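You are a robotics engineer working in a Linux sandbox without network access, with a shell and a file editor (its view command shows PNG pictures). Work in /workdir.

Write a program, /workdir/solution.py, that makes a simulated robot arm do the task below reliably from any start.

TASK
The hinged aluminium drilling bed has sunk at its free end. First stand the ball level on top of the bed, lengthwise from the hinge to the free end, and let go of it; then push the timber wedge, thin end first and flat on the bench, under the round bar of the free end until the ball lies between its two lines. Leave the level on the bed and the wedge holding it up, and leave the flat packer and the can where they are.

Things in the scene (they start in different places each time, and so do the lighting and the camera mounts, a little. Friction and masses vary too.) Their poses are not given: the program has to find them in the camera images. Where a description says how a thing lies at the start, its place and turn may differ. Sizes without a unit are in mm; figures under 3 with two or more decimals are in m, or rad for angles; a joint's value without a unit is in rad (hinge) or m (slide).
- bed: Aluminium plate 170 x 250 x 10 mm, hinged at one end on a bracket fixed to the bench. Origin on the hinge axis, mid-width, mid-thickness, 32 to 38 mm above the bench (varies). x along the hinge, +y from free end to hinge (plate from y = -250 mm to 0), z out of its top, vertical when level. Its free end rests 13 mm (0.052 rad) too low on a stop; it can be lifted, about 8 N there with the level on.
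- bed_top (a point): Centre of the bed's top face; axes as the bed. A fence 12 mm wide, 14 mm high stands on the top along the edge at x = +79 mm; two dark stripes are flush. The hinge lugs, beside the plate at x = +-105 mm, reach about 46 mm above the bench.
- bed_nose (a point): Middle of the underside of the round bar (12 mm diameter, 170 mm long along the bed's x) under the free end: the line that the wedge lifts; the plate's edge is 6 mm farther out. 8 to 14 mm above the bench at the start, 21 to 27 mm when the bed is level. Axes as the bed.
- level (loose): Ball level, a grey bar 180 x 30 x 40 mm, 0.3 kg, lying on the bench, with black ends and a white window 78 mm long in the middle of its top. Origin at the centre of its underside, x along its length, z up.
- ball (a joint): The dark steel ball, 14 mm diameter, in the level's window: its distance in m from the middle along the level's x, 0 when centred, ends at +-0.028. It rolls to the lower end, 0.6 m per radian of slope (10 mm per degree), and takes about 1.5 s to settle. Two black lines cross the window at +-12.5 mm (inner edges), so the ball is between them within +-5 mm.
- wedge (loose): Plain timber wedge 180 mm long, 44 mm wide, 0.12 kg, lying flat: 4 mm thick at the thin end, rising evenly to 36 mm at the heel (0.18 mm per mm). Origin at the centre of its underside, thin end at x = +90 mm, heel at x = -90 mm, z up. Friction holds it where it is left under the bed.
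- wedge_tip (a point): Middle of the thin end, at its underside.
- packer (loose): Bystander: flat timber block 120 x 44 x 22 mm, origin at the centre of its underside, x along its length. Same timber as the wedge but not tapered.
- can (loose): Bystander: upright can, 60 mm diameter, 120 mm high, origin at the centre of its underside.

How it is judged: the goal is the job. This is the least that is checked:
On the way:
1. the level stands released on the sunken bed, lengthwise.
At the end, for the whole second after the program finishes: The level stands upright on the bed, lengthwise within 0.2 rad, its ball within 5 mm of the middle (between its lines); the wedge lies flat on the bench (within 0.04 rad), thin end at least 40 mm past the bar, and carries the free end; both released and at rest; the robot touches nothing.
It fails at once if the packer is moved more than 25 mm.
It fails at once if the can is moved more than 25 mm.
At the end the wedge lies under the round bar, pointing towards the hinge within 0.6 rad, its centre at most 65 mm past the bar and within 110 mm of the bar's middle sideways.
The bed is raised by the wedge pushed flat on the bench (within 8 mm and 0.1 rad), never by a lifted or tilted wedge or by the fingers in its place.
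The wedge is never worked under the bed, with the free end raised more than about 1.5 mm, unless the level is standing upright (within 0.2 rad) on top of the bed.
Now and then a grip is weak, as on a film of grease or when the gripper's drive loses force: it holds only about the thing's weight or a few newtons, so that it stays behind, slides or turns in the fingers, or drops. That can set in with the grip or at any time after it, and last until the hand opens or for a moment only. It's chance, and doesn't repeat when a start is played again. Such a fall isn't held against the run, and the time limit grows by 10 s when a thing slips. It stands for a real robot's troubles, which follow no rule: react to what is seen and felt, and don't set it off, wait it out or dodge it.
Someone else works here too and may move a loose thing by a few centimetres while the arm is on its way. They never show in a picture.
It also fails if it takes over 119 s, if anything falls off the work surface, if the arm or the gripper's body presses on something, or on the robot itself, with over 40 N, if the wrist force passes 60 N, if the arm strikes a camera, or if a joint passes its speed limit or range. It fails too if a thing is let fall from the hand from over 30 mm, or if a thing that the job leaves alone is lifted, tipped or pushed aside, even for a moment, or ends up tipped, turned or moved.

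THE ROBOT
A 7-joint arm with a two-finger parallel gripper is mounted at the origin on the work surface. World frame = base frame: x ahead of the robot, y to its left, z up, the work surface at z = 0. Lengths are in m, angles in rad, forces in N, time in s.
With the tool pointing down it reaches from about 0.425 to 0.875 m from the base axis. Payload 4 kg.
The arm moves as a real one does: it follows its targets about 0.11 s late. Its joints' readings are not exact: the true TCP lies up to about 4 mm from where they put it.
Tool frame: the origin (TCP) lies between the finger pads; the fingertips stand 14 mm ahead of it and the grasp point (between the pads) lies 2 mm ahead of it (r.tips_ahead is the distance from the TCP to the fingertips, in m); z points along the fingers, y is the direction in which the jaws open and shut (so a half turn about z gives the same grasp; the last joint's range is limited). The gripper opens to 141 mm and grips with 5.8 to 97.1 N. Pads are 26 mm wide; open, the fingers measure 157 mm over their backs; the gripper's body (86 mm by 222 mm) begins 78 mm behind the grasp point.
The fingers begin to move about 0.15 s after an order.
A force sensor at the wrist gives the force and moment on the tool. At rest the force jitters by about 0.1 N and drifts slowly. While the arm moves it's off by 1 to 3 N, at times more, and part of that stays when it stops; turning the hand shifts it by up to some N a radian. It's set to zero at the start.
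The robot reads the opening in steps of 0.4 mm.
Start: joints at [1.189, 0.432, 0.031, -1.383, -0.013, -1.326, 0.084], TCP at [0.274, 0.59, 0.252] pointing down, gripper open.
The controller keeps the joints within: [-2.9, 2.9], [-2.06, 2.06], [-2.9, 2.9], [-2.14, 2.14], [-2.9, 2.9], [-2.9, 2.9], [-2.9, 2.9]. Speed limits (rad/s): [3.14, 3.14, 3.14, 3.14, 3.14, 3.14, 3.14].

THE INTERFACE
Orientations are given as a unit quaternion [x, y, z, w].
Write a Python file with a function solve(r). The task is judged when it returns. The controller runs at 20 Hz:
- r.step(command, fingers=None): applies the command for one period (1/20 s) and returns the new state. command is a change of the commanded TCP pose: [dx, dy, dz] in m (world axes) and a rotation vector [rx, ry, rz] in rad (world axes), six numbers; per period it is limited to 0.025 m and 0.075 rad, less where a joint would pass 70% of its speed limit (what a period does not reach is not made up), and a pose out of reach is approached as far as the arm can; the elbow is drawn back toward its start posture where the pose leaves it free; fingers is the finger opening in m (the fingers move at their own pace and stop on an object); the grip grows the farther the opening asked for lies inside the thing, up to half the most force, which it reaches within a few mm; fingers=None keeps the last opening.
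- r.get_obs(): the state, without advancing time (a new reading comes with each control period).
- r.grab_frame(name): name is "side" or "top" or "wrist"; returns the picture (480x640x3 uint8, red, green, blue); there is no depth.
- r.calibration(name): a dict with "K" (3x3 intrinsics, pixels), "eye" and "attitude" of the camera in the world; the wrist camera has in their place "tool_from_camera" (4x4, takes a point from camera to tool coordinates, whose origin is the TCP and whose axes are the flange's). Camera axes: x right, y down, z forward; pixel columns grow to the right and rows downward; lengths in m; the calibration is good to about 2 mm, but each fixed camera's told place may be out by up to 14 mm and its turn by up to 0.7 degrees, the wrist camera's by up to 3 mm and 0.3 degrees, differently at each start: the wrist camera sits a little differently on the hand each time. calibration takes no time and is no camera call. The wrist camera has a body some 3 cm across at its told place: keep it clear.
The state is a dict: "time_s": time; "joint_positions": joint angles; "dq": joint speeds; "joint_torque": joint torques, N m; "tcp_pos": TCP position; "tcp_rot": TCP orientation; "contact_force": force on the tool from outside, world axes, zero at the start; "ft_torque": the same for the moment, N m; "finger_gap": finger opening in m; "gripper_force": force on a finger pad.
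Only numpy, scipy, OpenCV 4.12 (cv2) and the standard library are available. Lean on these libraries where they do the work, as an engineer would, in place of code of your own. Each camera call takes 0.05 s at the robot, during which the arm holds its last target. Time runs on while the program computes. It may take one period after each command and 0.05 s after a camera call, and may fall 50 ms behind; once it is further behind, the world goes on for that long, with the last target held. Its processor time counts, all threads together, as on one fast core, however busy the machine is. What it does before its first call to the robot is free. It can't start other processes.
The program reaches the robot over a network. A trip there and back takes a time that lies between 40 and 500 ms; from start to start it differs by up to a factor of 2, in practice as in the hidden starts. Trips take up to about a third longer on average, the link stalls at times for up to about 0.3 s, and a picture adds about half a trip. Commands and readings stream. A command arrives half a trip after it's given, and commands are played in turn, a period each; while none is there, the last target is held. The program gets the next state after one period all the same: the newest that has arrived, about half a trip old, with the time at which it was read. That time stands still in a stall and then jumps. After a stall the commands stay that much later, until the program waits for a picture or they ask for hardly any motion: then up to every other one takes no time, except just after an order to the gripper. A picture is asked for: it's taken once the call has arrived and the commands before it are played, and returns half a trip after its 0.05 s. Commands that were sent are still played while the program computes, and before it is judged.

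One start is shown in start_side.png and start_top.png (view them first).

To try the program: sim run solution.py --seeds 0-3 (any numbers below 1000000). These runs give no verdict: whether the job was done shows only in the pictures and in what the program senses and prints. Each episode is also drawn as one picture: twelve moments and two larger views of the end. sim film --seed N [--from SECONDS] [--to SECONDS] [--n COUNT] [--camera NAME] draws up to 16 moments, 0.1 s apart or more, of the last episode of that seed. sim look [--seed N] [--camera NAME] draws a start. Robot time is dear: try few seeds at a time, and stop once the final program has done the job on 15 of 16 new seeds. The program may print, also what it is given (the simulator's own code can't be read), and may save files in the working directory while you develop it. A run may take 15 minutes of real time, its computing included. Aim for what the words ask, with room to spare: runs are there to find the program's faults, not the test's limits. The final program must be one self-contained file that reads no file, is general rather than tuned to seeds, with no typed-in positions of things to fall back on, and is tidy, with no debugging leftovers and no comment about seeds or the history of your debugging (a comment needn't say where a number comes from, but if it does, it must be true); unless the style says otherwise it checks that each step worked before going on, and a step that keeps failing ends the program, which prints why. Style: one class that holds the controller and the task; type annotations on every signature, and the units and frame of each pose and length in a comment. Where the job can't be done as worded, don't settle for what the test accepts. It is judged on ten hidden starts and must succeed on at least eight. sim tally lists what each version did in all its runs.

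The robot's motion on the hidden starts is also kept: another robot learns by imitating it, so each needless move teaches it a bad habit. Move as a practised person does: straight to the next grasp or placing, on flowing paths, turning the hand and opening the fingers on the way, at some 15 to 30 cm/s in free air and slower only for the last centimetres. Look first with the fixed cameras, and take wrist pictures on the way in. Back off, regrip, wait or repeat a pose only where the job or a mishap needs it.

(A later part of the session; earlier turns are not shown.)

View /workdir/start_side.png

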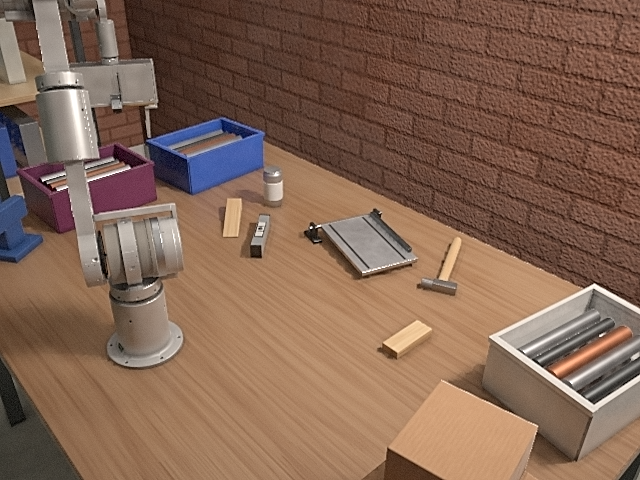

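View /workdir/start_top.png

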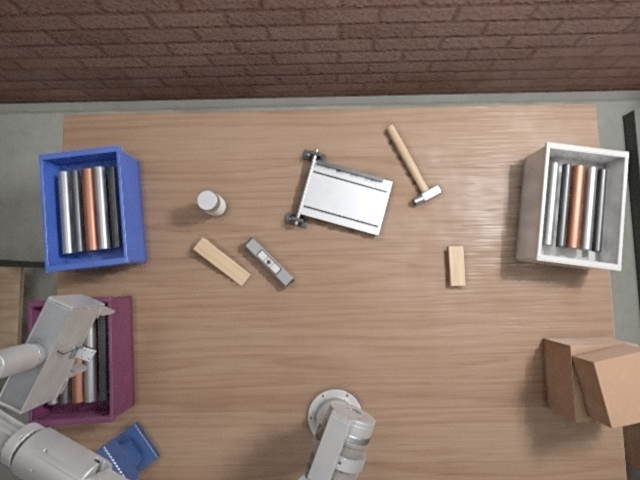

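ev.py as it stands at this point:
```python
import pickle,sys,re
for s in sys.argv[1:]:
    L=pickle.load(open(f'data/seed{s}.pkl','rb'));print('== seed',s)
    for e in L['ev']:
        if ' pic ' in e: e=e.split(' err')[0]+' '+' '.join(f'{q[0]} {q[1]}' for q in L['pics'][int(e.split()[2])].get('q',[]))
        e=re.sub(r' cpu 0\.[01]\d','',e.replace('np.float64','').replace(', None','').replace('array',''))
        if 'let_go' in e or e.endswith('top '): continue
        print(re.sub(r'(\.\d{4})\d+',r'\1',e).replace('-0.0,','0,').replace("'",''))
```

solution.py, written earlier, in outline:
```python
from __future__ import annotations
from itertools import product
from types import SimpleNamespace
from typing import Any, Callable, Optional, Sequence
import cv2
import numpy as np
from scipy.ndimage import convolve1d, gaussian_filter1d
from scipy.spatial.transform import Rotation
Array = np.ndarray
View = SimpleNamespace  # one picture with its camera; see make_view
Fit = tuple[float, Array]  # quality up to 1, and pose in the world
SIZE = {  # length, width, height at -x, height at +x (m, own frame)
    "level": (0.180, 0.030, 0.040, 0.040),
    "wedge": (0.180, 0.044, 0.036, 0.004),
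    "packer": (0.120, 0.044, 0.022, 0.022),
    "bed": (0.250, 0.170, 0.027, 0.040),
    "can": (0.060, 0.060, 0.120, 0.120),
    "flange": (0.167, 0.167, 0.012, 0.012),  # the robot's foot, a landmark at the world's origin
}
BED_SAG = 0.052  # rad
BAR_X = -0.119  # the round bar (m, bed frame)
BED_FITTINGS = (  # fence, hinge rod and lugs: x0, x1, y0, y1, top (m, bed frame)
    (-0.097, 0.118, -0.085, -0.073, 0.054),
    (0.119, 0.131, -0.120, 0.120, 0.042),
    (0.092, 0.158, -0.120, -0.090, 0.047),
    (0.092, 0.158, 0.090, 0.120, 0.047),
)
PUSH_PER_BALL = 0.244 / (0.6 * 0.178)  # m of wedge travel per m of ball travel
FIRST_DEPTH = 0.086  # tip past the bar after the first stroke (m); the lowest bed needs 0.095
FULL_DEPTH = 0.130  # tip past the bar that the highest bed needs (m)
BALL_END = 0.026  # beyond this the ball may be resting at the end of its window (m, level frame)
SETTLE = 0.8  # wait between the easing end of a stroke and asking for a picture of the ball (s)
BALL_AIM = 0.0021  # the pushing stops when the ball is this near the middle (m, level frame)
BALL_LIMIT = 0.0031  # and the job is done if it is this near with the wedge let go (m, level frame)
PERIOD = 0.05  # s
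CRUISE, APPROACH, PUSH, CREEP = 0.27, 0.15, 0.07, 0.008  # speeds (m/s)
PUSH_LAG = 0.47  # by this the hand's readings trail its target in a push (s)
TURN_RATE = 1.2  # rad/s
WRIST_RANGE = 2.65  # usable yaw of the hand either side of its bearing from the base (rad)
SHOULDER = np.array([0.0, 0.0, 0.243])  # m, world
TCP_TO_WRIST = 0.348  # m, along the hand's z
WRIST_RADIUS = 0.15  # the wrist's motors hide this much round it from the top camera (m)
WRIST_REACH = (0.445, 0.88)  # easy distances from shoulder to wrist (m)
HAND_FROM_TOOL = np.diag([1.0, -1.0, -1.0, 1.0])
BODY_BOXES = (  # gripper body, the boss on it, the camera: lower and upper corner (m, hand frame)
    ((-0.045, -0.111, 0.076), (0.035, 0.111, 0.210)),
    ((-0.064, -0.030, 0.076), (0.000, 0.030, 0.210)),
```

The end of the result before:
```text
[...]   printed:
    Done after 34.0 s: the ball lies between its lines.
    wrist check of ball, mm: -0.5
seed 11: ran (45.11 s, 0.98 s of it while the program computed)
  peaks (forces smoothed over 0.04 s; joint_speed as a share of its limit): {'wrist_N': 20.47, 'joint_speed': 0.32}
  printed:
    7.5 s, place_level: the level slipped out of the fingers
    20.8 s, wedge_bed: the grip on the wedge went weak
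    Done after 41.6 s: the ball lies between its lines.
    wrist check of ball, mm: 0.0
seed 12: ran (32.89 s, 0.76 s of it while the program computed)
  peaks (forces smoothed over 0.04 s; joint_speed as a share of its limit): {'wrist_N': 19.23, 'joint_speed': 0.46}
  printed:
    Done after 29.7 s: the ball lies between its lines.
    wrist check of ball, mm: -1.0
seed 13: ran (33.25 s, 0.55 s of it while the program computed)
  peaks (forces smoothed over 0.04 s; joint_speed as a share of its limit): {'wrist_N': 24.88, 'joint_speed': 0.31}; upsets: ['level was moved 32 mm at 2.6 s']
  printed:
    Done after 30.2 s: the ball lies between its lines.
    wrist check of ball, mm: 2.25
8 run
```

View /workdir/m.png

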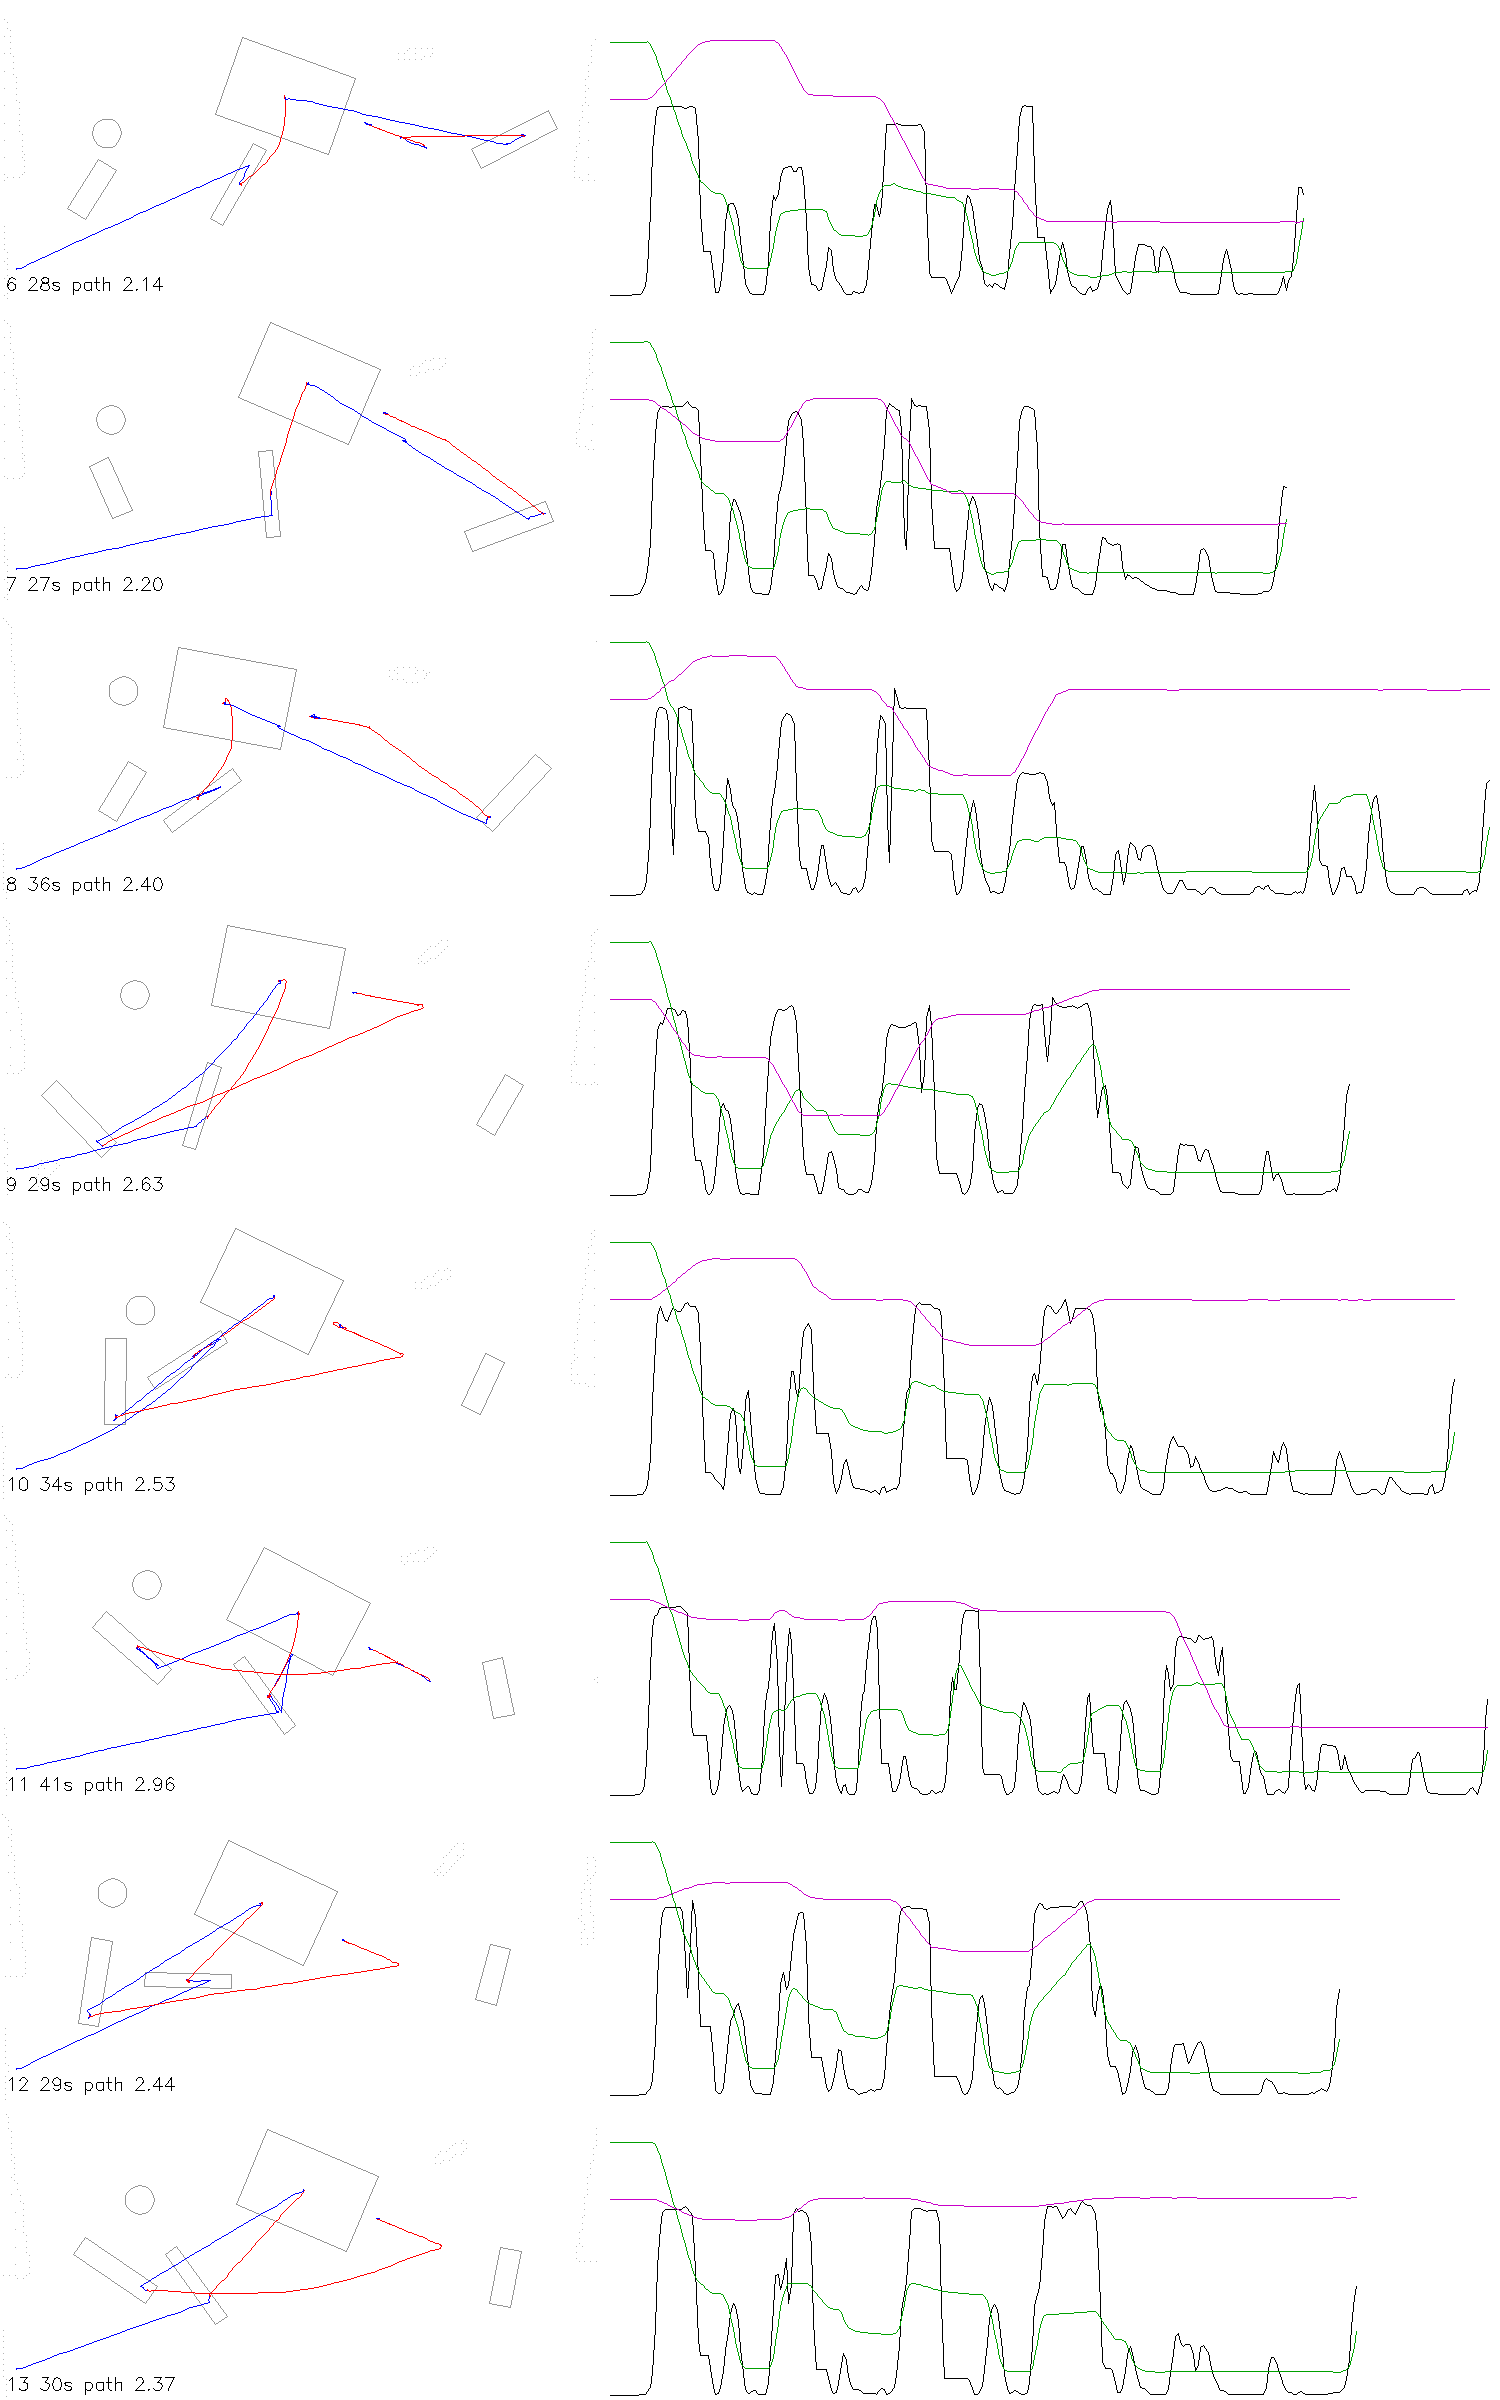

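```bash
cd /workdir; python3 ev.py 6 7 8 9 10 11 12 13 | grep -e == -e slide -e read_level -e touch_down -e 'plan_grasp (wedge' -e plan_lane -e sight_load; python3 - <<'E'
import pickle,numpy as np
from solution import *
np.set_printoptions(precision=1,suppress=True,linewidth=200)
for s,a,b in((8,19.5,29.2),(10,21,33.5)):
  L=pickle.load(open(f'data/seed{s}.pkl','rb'));print(s)
  for i,l in enumerate(L['steps']):
    if (a<l['time_s']<b) and i%4==0:
        h=pose_from_quat(l['tcp_pos'],l['tcp_rot'])@HAND_FROM_TOOL;e=relative(hand_of(l['cmd']),h)
        print(f"{l['time_s']:.2f}",l['phase'],l['cmd'][:3]*1000,l['tcp_pos']*1000,e[:3,3]*1000,Rotation.from_matrix(e[:3,:3]).as_rotvec()*1000,l['contact_force']@h[:3,:3],round(l['gripper_force']))
E
```

```text
== seed 6
  8.15 sight_load ([2.1, 0.0, -26.4, 0.0, -0.1], [1.9, 0.0, -25.3, 0.0, -0.1], 0.003)
  9.32 touch_down (z-goal, 0.2, (0.003,), ([-0.9, -0.1,  8.4]), bedz, (0.3))
  9.75 plan_lane [-229.0, 0.0, -0.3, 0, -0.0]
  9.75 plan_grasp (wedge, [-20.0, 0, 22.0, 180.0, -0.0], 0.114) cpu 0.49
 13.33 read_level (-28.5)
 13.33 plan_grasp (wedge, [-20.0, 0, 22.0, 180.0, -0.0], 0.114) cpu 0.29
 17.38 sight_load ([-20.5, 0.0, -19.5, 180.0, 0.3], [-18.7, 0, -19.5, 180.0, 0.3], 0.002)
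 18.69 touch_down (z-goal, -0.1, (0.002,), ([ 1. , -0.1, 11.4]), bedz, (0.3))
 19.08 plan_grasp (wedge, [-71.0, 0.0, 22.9, 180.0, 8.6], 0.114)
 22.73 slide (107.1, depth, 80.6, ([-3.5, -7.7,  2.2]))
 23.98 read_level (-13.5)
 24.98 slide (29.9, depth, 106.6, ([-3.4, -8.5,  3.9]))
 26.18 read_level (-1.75)
 27.93 read_level (-1.25) cpu 0.48
 29.89 read_level (-0.75) cpu 0.24
== seed 7
  8.12 sight_load ([-1.3, 0.0, -26.6, 0.0, -0.1], [-0.5, 0.0, -25.6, 0.0, -0.1], 0.003)
  9.53 touch_down (z-goal, 0.7, (0.003,), ([-1. , -0.7,  4.8]), bedz, (1.9))
  9.99 plan_lane [-229.0, 0.0, -1.9, 0, -0.0]
  9.99 plan_grasp (wedge, [-71.0, 0.0, 22.9, 180.0, 8.6], 0.114)
 13.57 read_level (-28.75)
 13.57 plan_grasp (wedge, [-71.0, 0, 22.9, 180.0, 8.6], 0.114)
 17.44 sight_load ([-68.4, 0.0, -33.0, 180.0, 8.8], [-69.2, 0.0, -33.1, 180.0, 8.8], 0.002)
 18.84 touch_down (z-goal, 0, (0.002,), ([0.5, 0.1, 9.5]), bedz, (1.9))
 21.84 slide (106.9, depth, 78.8, ([-3.2, -7.2,  6.6]))
 23.02 read_level (-19.5)
 24.26 slide (43.2, depth, 118.6, ([-3.3, -7.5,  7.9]))
 25.39 read_level (-1.75)
 27.27 read_level (-1.75)
 29.13 read_level (-1.75) cpu 0.28
== seed 8
  8.02 sight_load ([2.1, 0.0, -26.3, 0.0, -0.1], [0.5, 0.0, -25.3, 0.0, -0.1], 0.003)
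  9.47 touch_down (z-goal, 0, (0.003,), ([-2.2, -0.7, 11.5]), bedz, (0.2))
  9.95 plan_lane [-229.0, 0.0, -0.2, 0, -0.0]
  9.95 plan_grasp (wedge, [-71.0, 0.0, 23.8, 0.0, -17.2], 0.114)
 13.88 read_level (-27.75)
 13.88 plan_grasp (wedge, [-71.0, 0, 22.9, 0, -8.6], 0.114)
 18.64 sight_load ([65.3, 0.0, -32.2, 0.0, 8.4], [65.3, 0.0, -32.2, 0.0, 8.4], 0.002)
 20.04 touch_down (z-goal, -0.3, (0.002,), ([-0.9,  0.2,  7.1]), bedz, (0.2))
 22.59 slide (107.4, depth, 86.8, ([-0.8, -5.8,  3.9]))
 23.94 read_level (-2.5)
 24.39 slide (5.5, depth, 100.0, ([-2.1, -3.1, -7.7]))
 25.55 read_level (3.0)
 26.30 slide (-6.6, depth, 102.4, ([-0.1, -0.1, -7.8]))
 27.49 read_level (-2.0)
 29.23 read_level (-4.0)
 29.23 plan_lane [-229.0, 0.0, -0.2, 0, -0.0]
 29.23 plan_grasp (wedge, [-71.0, 0.0, 22.9, 0.0, -8.6], 0.114)
 30.22 plan_grasp (wedge, [-71.0, 0.0, 22.9, 0, -8.6], 0.114)
 33.04 slide (8.9, depth, 94.1, ([-1.8, -3.4,  7.2]))
 34.24 read_level (-1.25)
 36.26 read_level (-1.5)
 37.84 read_level (-1.25) cpu 0.41
== seed 9
  8.12 sight_load ([-1.8, 0.0, -26.5, 180.0, 0.1], [-1.4, 0, -25.2, 180.0, 0.1], 0.003)
  9.47 touch_down (z-goal, 3.5, (0.003,), ([-1.4,  2.2, 15.4]), bedz, (-2.1))
  9.97 plan_lane [-229.0, 0.0, 2.1, 0, -0.0]
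  9.97 plan_grasp (wedge, [-71.0, 0, 22.9, 0.0, -8.6], 0.114)
 13.82 read_level (-28.25)
 13.82 plan_grasp (wedge, [-71.0, 0.0, 22.9, 0, -8.6], 0.114)
 20.34 sight_load ([67.8, 0.0, -33.2, 0.0, 8.4], [67.8, 0.0, -33.2, 0.0, 8.4], 0.002)
 21.88 touch_down (z-goal, 0.2, (0.002,), ([-0.5,  0. ,  6. ]), bedz, (-2.1))
 24.39 slide (107.5, depth, 80.3, ([-1.4, -8.2,  7.7]))
 25.52 read_level (-13.25)
 26.68 slide (29.4, depth, 111.5, ([-1.3, -8.1,  6.3]))
 27.92 read_level (1.5)
 29.88 read_level (1.25)
 31.38 read_level (1.5) cpu 1.44
== seed 10
  8.72 sight_load ([12.7, 0.0, -33.4, 0.0, 17.1], [5.7, 0.0, -33.5, 0.0, 17.1], 0.003)
 10.42 touch_down (z-goal, -1.5, (0.003,), ([-2.1, -0.9,  9.9]), bedz, (1.7))
 10.91 plan_lane [-229.0, 0.0, -1.7, 0, -0.0]
 10.91 plan_grasp (wedge, [-71.0, 0, 23.8, 0.0, -17.2], 0.114)
 14.25 read_level (-28.0)
 14.25 plan_grasp (wedge, [-71.0, 0.0, 22.9, 0, -8.6], 0.114)
 20.12 sight_load ([65.9, 0.0, -32.2, 0.0, 8.4], [65.9, 0.0, -32.2, 0.0, 8.4], 0.002)
 21.56 touch_down (z-goal, 0.1, (0.002,), ([-0.5,  0. ,  9.3]), bedz, (1.7))
 24.67 slide (107.1, depth, 80.4, ([-3.7, -7.3,  9.2]))
 25.88 read_level (-16.5)
 27.06 slide (36.6, depth, 132.1, ([-1.3, -2.5, -7. ]))
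 28.44 read_level (11.0)
 29.38 slide (-24.4, depth, 106.6, ([-0.1,  0.1, -7.5]))
 30.52 read_level (-4.75)
 31.04 slide (10.5, depth, 111.2, ([-0.9, -3.3, -8.1]))
 32.27 read_level (0.25)
 34.05 read_level (-0.75)
 35.60 read_level (-0.5) cpu 0.24
== seed 11
 13.05 sight_load ([1.3, 0.0, -26.5, 0.0, -0.3], [1.5, 0.0, -26.1, 0.0, -0.3], 0.003)
 14.51 touch_down (z-goal, 0.6, (0.003,), ([-3.1,  0.2, 11.3]), bedz, (0.4))
 15.03 plan_lane [-229.0, 0.0, -0.4, 0, -0.0]
 15.03 plan_grasp (wedge, [0.0, 0.0, 23.8, 180.0, -17.2], 0.114) cpu 0.45
 18.23 read_level (-27.5)
 18.23 plan_grasp (wedge, [0.0, 0.0, 22.9, 180.0, -8.6], 0.114) cpu 0.24
 21.43 plan_lane [-229.0, 0.0, -0.4, 0, -0.0]
 21.43 plan_grasp (wedge, [0, 0.0, 22.9, 180.0, -8.6], 0.114) cpu 0.29
 23.06 plan_grasp (wedge, [0.0, 0.0, 22.9, 180.0, -8.6], 0.114) cpu 0.26
 29.43 sight_load ([-3.6, 0.0, -23.4, 180.0, -8.5], [-2.8, 0, -23.5, 180.0, -8.5], 0.002)
 30.70 touch_down (z-goal, -0.1, (0.002,), ([-0.6, -0. ,  5. ]), bedz, (0.4))
 31.19 plan_grasp (wedge, [-71.0, 0.0, 22.9, 180.0, 8.6], 0.114)
 35.55 slide (109.0, depth, 79.6, ([-2.7, -6.2,  1.7]))
 36.93 read_level (-15.75)
 38.20 slide (34.9, depth, 119.1, ([-2.6, -6. ,  1.2]))
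 39.43 read_level (0.5)
 41.58 read_level (0.75)
 43.59 read_level (0.0) cpu 0.27
== seed 12
  8.42 sight_load ([2.3, 0.0, -26.6, 0.0, -0.1], [2.1, 0.0, -23.3, 0.0, -0.1], 0.003)
  9.89 touch_down (z-goal, 1.1, (0.003,), ([-1.9, -0.2,  8.5]), bedz, (0.8))
 10.39 plan_lane [-229.0, 0.0, -0.8, 0, -0.0]
 10.39 plan_grasp (wedge, [-71.0, 0.0, 22.9, 0.0, -8.6], 0.114)
 13.82 read_level (-27.25)
 13.82 plan_grasp (wedge, [-71.0, 0, 22.9, 0.0, -8.6], 0.114)
 20.24 sight_load ([65.5, 0.0, -31.9, 0.0, 8.5], [65.5, 0.0, -31.9, 0.0, 8.5], 0.002)
 21.69 touch_down (z-goal, 0.3, (0.002,), ([-0.8,  0. ,  6.9]), bedz, (0.8))
 24.16 slide (106.7, depth, 82.4, ([-3.3, -5.7,  0.3]))
 25.48 read_level (-5.25)
 26.16 slide (11.6, depth, 87.7, ([-3.6, -7.4,  7.5]))
 27.45 read_level (-0.5)
 29.69 read_level (-1.5)
 31.35 read_level (-1.0) cpu 0.24
== seed 13
  8.63 sight_load ([0.1, 0.0, -26.5, 0.0, -0.1], [-0.5, 0.0, -26.4, 0.0, -0.1], 0.003)
 10.28 touch_down (z-goal, 0.4, (0.003,), ([-1.9, -0.2,  8.5]), bedz, (1.6))
 10.82 plan_lane [-229.0, 0.0, -1.6, 0, -0.0]
 10.82 plan_grasp (wedge, [-71.0, 0, 22.9, 0.0, -8.6], 0.114)
 14.32 read_level (-28.75)
 14.32 plan_grasp (wedge, [-71.0, 0, 22.9, 0.0, -8.6], 0.114)
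 20.03 sight_load ([68.2, 0.0, -33.4, 0.0, 8.4], [68.2, 0.0, -33.4, 0.0, 8.4], 0.002)
 21.48 touch_down (z-goal, 0.0, (0.002,), ([-0.4,  0.1, 10.9]), bedz, (1.6))
 24.20 slide (107.1, depth, 92.1, ([-2.9, -6.7,  4.8]))
 25.72 read_level (-12.25)
 26.83 slide (27.1, depth, 121.7, ([-2.8, -7. ,  7.5]))
 28.06 read_level (2.0)
 30.18 read_level (2.0)
 31.71 read_level (2.25) cpu 0.24
8
19.54 touch_down [ 566.2 -141.2   22.7] [ 567.8 -142.9   25.9] [-0.9 -1.9  3.4] [-5.3  2.   1.5] [-0.4 -1.5 -1.8] 49
19.73 touch_down [ 566.2 -141.2   21.4] [ 567.6 -142.8   24.1] [-0.9 -1.7  2.9] [-5.3  2.2  1.8] [-0.2 -0.8 -1.4] 49
19.93 touch_down [ 566.2 -141.2   20. ] [ 567.2 -142.8   22.4] [-1.  -1.3  2.5] [-4.9  2.1  1.4] [-0.4 -1.  -0.5] 49
20.13 slide [ 566.8 -138.3   21.9] [ 567.1 -142.8   22. ] [-4.3 -1.2  0.8] [-5.5  2.   1.3] [ 1.3 -0.3  9.9] 49
20.32 slide [ 569.3 -125.    22.1] [ 567.2 -142.8   22. ] [-17.7  -1.3   2.5] [-5.1  1.9  1.2] [ 1.3 -0.3 10.4] 49
20.52 slide [ 571.9 -111.3   22.3] [ 567.2 -142.3   22.1] [-31.1  -1.2   4.4] [-6.2  5.2 -3.8] [-1.1 -0.2  7.5] 49
20.74 slide [574.5 -97.5  22.4] [ 571.2 -129.    22.1] [-31.3  -2.7   4.3] [-7.   5.  -4.8] [-1.2 -0.3  7.8] 49
20.93 slide [577.1 -83.7  22.6] [ 573.1 -123.    22. ] [-39.   -3.4   5.2] [-7.   3.4 -1.2] [-0.3 -1.   9.2] 49
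21.14 slide [579.7 -70.   22.8] [ 574.4 -114.7   22. ] [-44.5  -3.2   5.8] [-6.9  8.8 -4.4] [-1.9 -1.3 10.4] 49
21.33 slide [582.3 -56.2  22.9] [ 577.1 -100.9   22. ] [-44.5  -3.2   5.6] [-6.9  7.7 -5.1] [-1.  -0.7 10. ] 49
21.53 slide [584.9 -42.5  23.1] [579.6 -88.5  22. ] [-45.9  -3.3   5.7] [-6.8 10.6 -3.6] [-6.4 -1.3  9.7] 49
21.73 slide [587.2 -30.3  23.2] [581.3 -78.6  22. ] [-48.2  -3.2   5.8] [-6.5 13.4 -6. ] [-7.5 -0.3  8.6] 49
21.93 slide [588.3 -24.5  23.4] [583.8 -64.3  22. ] [-39.7  -3.    4.5] [-6.2 13.7 -5.8] [-7.3 -1.   7.8] 49
22.13 slide [588.5 -23.8  23.5] [585.9 -50.3  22. ] [-26.4  -2.4   2.5] [-5.7 13.4 -5.6] [-6.8 -1.1  5.6] 49
22.33 slide [588.5 -23.8  23.5] [586.9 -40.4  22. ] [-16.6  -1.5   0.9] [-4.9 13.  -5.3] [-6.4 -1.6  5.1] 49
22.53 slide [588.5 -23.8  23.6] [587.  -36.7  22. ] [-13.   -1.    0.4] [-4.5 12.7 -6.8] [-5.5 -1.5  3.7] 49
22.73  [588.5 -23.8  23.6] [586.9 -35.9  22.1] [-12.3  -0.7   0.3] [-4.5 12.2 -8.5] [-5.5 -1.6  1.5] 49
22.93  [588.5 -23.8  23.6] [586.6 -35.6  22.1] [-12.   -0.4   0.3] [ -4.4  11.9 -10.1] [-5.5 -1.5  0. ] 49
23.14  [588.5 -23.8  23.6] [586.9 -33.9  22.2] [-10.3  -0.3   0.2] [-4.5 10.1 -8.2] [-5.7 -1.  -2. ] 49
23.33  [588.5 -23.8  23.6] [587.7 -29.6  22.7] [-6.  -0.3 -0. ] [-3.8  6.4 -2.7] [-5.7 -0.8 -6.4] 49
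24.09 slide [588.9 -21.4  23.4] [588.6 -24.3  23.9] [-2.8 -0.2  1. ] [-1.5  1.5  3.5] [-3.8 -0.5 -9. ] 49
24.27 slide [589.3 -19.5  23.1] [588.6 -24.2  23.6] [-4.7 -0.3  1.2] [-1.8  2.2  3.4] [-4.   0.6 -9.2] 49
24.49  [589.4 -18.7  22.9] [590.  -22.6  23.5] [-3.6 -1.3  1.1] [-4.6  2.7  1.5] [-4.9 -0.6 -8.7] 49
24.68  [589.4 -18.7  22.9] [590.7 -20.9  23.4] [-1.8 -1.7  0.7] [-5.4  2.3  1.4] [-5.  -1.  -9.1] 49
24.89  [589.4 -18.7  22.9] [590.8 -20.5  23.3] [-1.4 -1.7  0.6] [-5.5  2.2  0.9] [-5.1 -1.  -9.1] 49
25.09  [589.4 -18.7  22.9] [590.8 -20.5  23.3] [-1.4 -1.7  0.6] [-5.5  2.1  0.9] [-4.9 -1.  -9. ] 49
25.64 slide [589.  -20.7  22.8] [590.8 -20.5  23.3] [ 0.6 -1.7  0.4] [-5.8  2.2  1.5] [-5.  -0.7 -8.9] 49
25.86 slide [588.5 -23.3  22.5] [590.9 -20.4  23.3] [ 3.4 -1.8  0.3] [-5.8  2.1  1.8] [-5.2 -0.8 -8.8] 49
26.04 slide [588.2 -25.2  22.2] [590.9 -20.5  23.3] [ 5.3 -1.8  0.3] [-5.6  0.2  1.4] [-3.7 -1.  -8.9] 49
26.25 slide [587.9 -26.9  22. ] [590.7 -20.6  22.8] [ 6.8 -1.6 -0.1] [-5.3 -4.6  0.1] [-0.5 -0.7 -9.9] 49
26.46  [587.8 -27.3  21.9] [590.1 -23.3  22.8] [ 4.4 -1.5  0.3] [-5.  -1.7  1.6] [-1.5 -1.2 -9.3] 49
26.65  [587.8 -27.3  21.9] [589.8 -24.9  22.6] [ 2.8 -1.5  0.3] [-5.   0.6  4.9] [-1.4 -1.2 -9.4] 49
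26.86  [587.8 -27.3  21.9] [589.5 -27.5  22.5] [ 0.2 -1.7  0.6] [-5.4  1.6  3.4] [-0.9 -0.8 -8.9] 49
27.01  [587.8 -27.3  21.9] [589.4 -28.5  22.5] [-0.8 -1.8  0.7] [-5.5  2.   2.6] [-1.1 -0.7 -8.2] 49
27.65 let_go [587.8 -27.3  21.9] [589.2 -29.5  22.3] [-1.9 -1.8  0.7] [-5.6  2.3  1.5] [-0.9 -1.1 -7.7] 49
27.85 let_go [587.8 -27.3  21.9] [589.2 -29.6  22.3] [-1.9 -1.8  0.7] [-5.7  2.3  1.5] [-1.1 -1.3 -7.7] 49
28.06  [587.7 -27.5  23.6] [590.  -29.6  22.8] [-1.7 -2.6 -0.6] [-7.5  2.1  1.8] [-0.6 -0.8 -1. ] 0
28.27  [587.3 -30.   40.9] [589.4 -29.1  22.8] [ -1.3  -1.9 -18.2] [-5.7  2.   2.1] [-0.4 -1.  -0.9] 0
28.48  [586.4 -34.5  72.1] [586.9 -29.3  25.9] [ -1.5   0.5 -46.5] [1.4 2.2 1.1] [-0.3 -0.4 -2.1] 0
28.66  [585.9 -37.1  89.4] [587.5 -30.8  46.6] [  0.1  -0.4 -43.3] [-1.2  0.9  2. ] [ 0.2 -1.5 -2.3] 0
10
21.08 touch_down [ 510.7 -207.3   21.6] [ 511.9 -209.    25.1] [-0.5 -1.8  3.6] [-5.   2.   2.3] [-0.2 -0.  -0.8] 49
21.31 touch_down [ 510.7 -207.3   20.6] [ 512.  -209.    23.3] [-0.6 -1.9  2.8] [-5.4  1.9  1.8] [-0.4  0.  -0.3] 49
21.50 touch_down [ 510.7 -207.3   19.4] [ 512.3 -209.3   22.3] [-0.7 -2.3  3. ] [-6.   1.4  4. ] [0.6 0.1 3.6] 49
21.72 slide [ 513.2 -201.9   22.2] [ 512.3 -209.3   22.2] [-7.1 -2.3  1.1] [-3.9  0.9  3.8] [ 2.5  2.  17.6] 49
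21.90 slide [ 519.2 -189.2   22.6] [ 512.3 -209.3   22.3] [-20.9  -2.4   2.8] [-3.2  1.6  3.7] [ 1.5  2.  16.2] 49
22.10 slide [ 525.2 -176.6   22.8] [ 513.1 -207.4   22.1] [-32.8  -2.3   4.1] [-3.4  9.6  1.6] [-2.7  0.5  8.7] 49
22.32 slide [ 531.2 -163.9   23. ] [ 519.7 -195.    22.1] [-32.8  -3.    3.9] [-4.9  9.4  1. ] [-1.6 -0.3 11.6] 49
22.49 slide [ 537.2 -151.3   23.2] [ 526.2 -181.8   22.1] [-32.1  -3.2   3.6] [-4.3  7.3  4.1] [-1.4 -0.5 10.7] 49
22.73 slide [ 543.2 -138.6   23.4] [ 533.  -167.1   22.1] [-29.9  -3.1   3.1] [-4.2  7.7  4. ] [-1.6 -0.2 10. ] 49
22.93 slide [ 549.2 -126.    23.6] [ 538.6 -154.6   22.1] [-30.3  -2.8   3. ] [-4.1  8.1  3. ] [-2.1 -0.5 11.3] 49
23.12 slide [ 553.2 -117.3   23.8] [ 542.5 -144.7   22.1] [-29.3  -2.    2.6] [-4.1 10.1 -0.5] [-2.6 -0.5 11.7] 49
23.32 slide [ 555.8 -111.9   24. ] [ 545.5 -136.7   22.1] [-26.8  -1.4   2.1] [-3.7 14.7 -3. ] [-7.6 -0.4  8.5] 49
23.51 slide [ 556.8 -109.7   24. ] [ 548.9 -128.6   22.1] [-20.6  -0.9   1.1] [-3.2 14.1 -2.7] [-6.1  0.3  5.3] 49
23.71 slide [ 557.3 -108.7   24.1] [ 551.  -123.4   22.1] [-16.1  -0.6   0.4] [-2.7 13.8 -2.2] [-5.9  0.3  4.5] 49
23.91 slide [ 557.9 -107.4   24.1] [ 551.9 -121.7   22.1] [-15.6  -0.7   0.3] [-2.3 14.2 -2.1] [-6.6  0.2  6.2] 49
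24.07 slide [ 558.8 -105.5   24.2] [ 552.3 -121.    22.1] [-16.9  -0.7   0.4] [-2.2 14.5 -1.9] [-7.2  0.5  7.7] 49
24.32 slide [ 559.7 -103.7   24.3] [ 553.  -119.6   22. ] [-17.4  -0.8   0.3] [-1.7 14.8 -2.3] [-7.  -0.1  8.5] 49
24.51 slide [ 560.4 -102.2   24.4] [ 553.8 -118.1   22. ] [-17.3  -0.9   0.1] [-1.7 15.  -2.7] [-7.2  0.4  8.8] 49
24.72  [ 560.7 -101.5   24.5] [ 554.8 -116.3   22. ] [-16.1  -1.   -0.1] [-1.7 15.  -2.8] [-7.   0.1  8.9] 49
24.92  [ 560.7 -101.5   24.5] [ 555.4 -115.1   22. ] [-14.8  -1.1  -0.3] [-1.6 15.1 -2.9] [-7.   0.3  9.3] 49
25.12  [ 560.7 -101.5   24.5] [ 555.9 -114.4   22. ] [-14.   -1.2  -0.4] [-1.6 15.4 -2.3] [-7.1  0.4 10.5] 49
25.32  [ 560.7 -101.5   24.5] [ 556.4 -113.5   22. ] [-13.   -1.3  -0.6] [-1.9 15.1 -1.1] [-7.3 -0.1  8.8] 49
25.94 slide [ 561.2 -100.6   24.5] [ 556.8 -113.    22.1] [-13.3  -1.4  -0.5] [-1.4 14.8 -0.2] [-7.   0.1  7.4] 49
26.11 slide [566.3 -89.7  24.6] [ 556.8 -113.    22. ] [-25.2  -1.4   1.1] [-1.3 14.8 -0.2] [-7.1  0.3  7.5] 49
26.27 slide [572.4 -77.1  24.7] [ 557.1 -111.9   22. ] [-38.   -1.2   2.9] [-1.3 15.3 -2.4] [-7.9  0.5  8. ] 49
26.52 slide [575.7 -70.2  24.7] [562.  -98.   22.3] [-31.    0.3   2.1] [-0.6 12.9 -1.6] [-5.3 -0.1 -1.6] 49
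26.71 slide [576.1 -69.2  24.6] [564.6 -89.1  22.8] [-22.9   1.8   1.6] [ 3.1 12.  -0.5] [-6.  -0.6 -4.8] 49
26.93 slide [576.1 -69.2  24.3] [572.2 -74.5  23.1] [-6.6  1.3 -0.2] [1.7 7.1 2.8] [-5.2  0.3 -8.8] 49
27.11  [576.1 -69.2  24.1] [575.6 -69.3  23.9] [-0.4  0.4 -0.2] [-0.1  3.2  6.6] [-4.1  1.  -8.3] 49
27.32  [576.1 -69.2  24.1] [576.6 -69.1  24.1] [ 0.2 -0.4 -0. ] [-2.   2.1  4.4] [-3.7  1.4 -8.6] 49
27.52  [576.1 -69.2  24.1] [577.2 -69.2  24.2] [ 0.4 -0.9 -0. ] [-3.4  1.7  3.4] [-3.   1.7 -8.6] 49
27.73  [576.1 -69.2  24.1] [577.5 -69.3  24.2] [ 0.5 -1.2 -0. ] [-3.9  0.4  1.1] [-2.9  1.5 -8.7] 49
28.49 slide [575.7 -70.1  24.1] [577.9 -69.8  24.1] [ 1.2 -1.8 -0.1] [-4.7  1.8  2.7] [-1.4  0.8 -8.8] 49
28.69 slide [570.8 -80.6  23.8] [577.9 -69.7  24.1] [12.8 -1.8 -1.5] [-4.7  1.9  3.1] [-1.3  0.8 -8.8] 49
28.87 slide [566.9 -88.7  23.5] [577.9 -71.4  24.3] [20.3 -2.5 -2.2] [-5.5  1.3  4.2] [ 0.4  0.5 -8.9] 49
29.06 slide [565.8 -91.   23.2] [573.7 -82.6  24.6] [11.1 -3.5 -0.2] [-7.5  2.1 -0.8] [ -1.1  -0.5 -10.1] 49
29.28 slide [565.8 -91.   22.9] [568.3 -91.6  24. ] [ 0.8 -2.5  1. ] [-5.9  2.1 -0.1] [-1.3  0.8 -9. ] 49
29.49  [565.8 -91.   22.8] [566.6 -95.7  23.6] [-3.6 -2.7  1.4] [-5.9  2.3 -3.9] [-0.7  0.1 -8.8] 49
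29.69  [565.8 -91.   22.8] [566.6 -96.4  23.5] [-4.3 -3.   1.3] [-6.7  4.2 -1.8] [-1.9  0.1 -9. ] 49
29.90  [565.8 -91.   22.8] [566.6 -96.4  23.6] [-4.3 -3.   1.4] [-7.2  5.4 -0.6] [-4.1 -0.6 -8.8] 49
30.09  [565.8 -91.   22.8] [566.4 -96.   23.5] [-4.  -2.7  1.3] [-7.1  4.9 -1.7] [-4.3 -0.7 -8.8] 49
30.63 slide [567.  -88.6  22.7] [566.9 -92.6  23.2] [-3.6 -1.7  1.1] [-5.1  2.2  2. ] [-4.2 -0.3 -8.6] 49
30.85 slide [568.9 -84.5  22.4] [567.  -92.6  23.2] [-7.9 -1.7  2. ] [-5.1  2.1  1.7] [-4.6 -0.1 -8.3] 49
31.04 slide [570.  -82.2  22.1] [567.6 -89.1  23.2] [-7.  -0.8  2.1] [-4.1  1.8  0.5] [-4.5 -0.5 -8.9] 49
31.25  [570.  -82.2  22.1] [568.7 -84.6  23.2] [-2.6  0.1  1.5] [-3.5  1.2  0.6] [-5.   0.1 -8.8] 49
31.45  [570.  -82.2  22.1] [570.7 -82.7  23.3] [ 0.  -0.9  1.2] [-4.8  0.7  2.3] [-4.3  0.5 -8.6] 49
31.62  [570.  -82.2  22.1] [571.1 -82.4  22.7] [ 0.3 -1.1  0.6] [-4.2  1.   2.9] [-4.4  0.8 -8.5] 49
31.86  [570.  -82.2  22.1] [571.  -82.5  22.3] [ 0.3 -1.1  0.2] [-3.6  1.4  3.3] [-4.3  1.3 -8.6] 49
32.44 let_go [570.  -82.2  22.1] [572.1 -82.   22.5] [ 1.2 -1.8  0.3] [-5.1  0.5  3.6] [-3.1  0.9 -8.7] 49
32.66 let_go [570.  -82.2  22.1] [572.7 -81.6  23.1] [ 1.9 -2.2  0.7] [-6.1 -2.8  4.3] [-0.   2.5  0.2] 0
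32.88  [569.9 -82.4  23.8] [574.2 -81.7  23.8] [ 2.5 -3.6 -0.4] [-8.6 -1.4  5.1] [-0.6  1.7  0.5] 0
33.08  [568.8 -84.8  41.1] [574.2 -82.8  23.8] [  1.6  -4.  -17.8] [-9.3 -0.1  4.3] [-0.2  0.2 -0.2] 0
33.27  [566.8 -88.9  72.3] [571.4 -83.8  24.2] [ -0.5  -2.  -48.6] [-3.2  2.1  2. ] [-0.   0.4 -1.2] 0
33.47  [565.7 -91.3  89.6] [566.8 -86.2  40.8] [ -2.1   1.1 -49. ] [1.6 3.8 0.6] [ 0.7 -0.3 -0. ] 0
```

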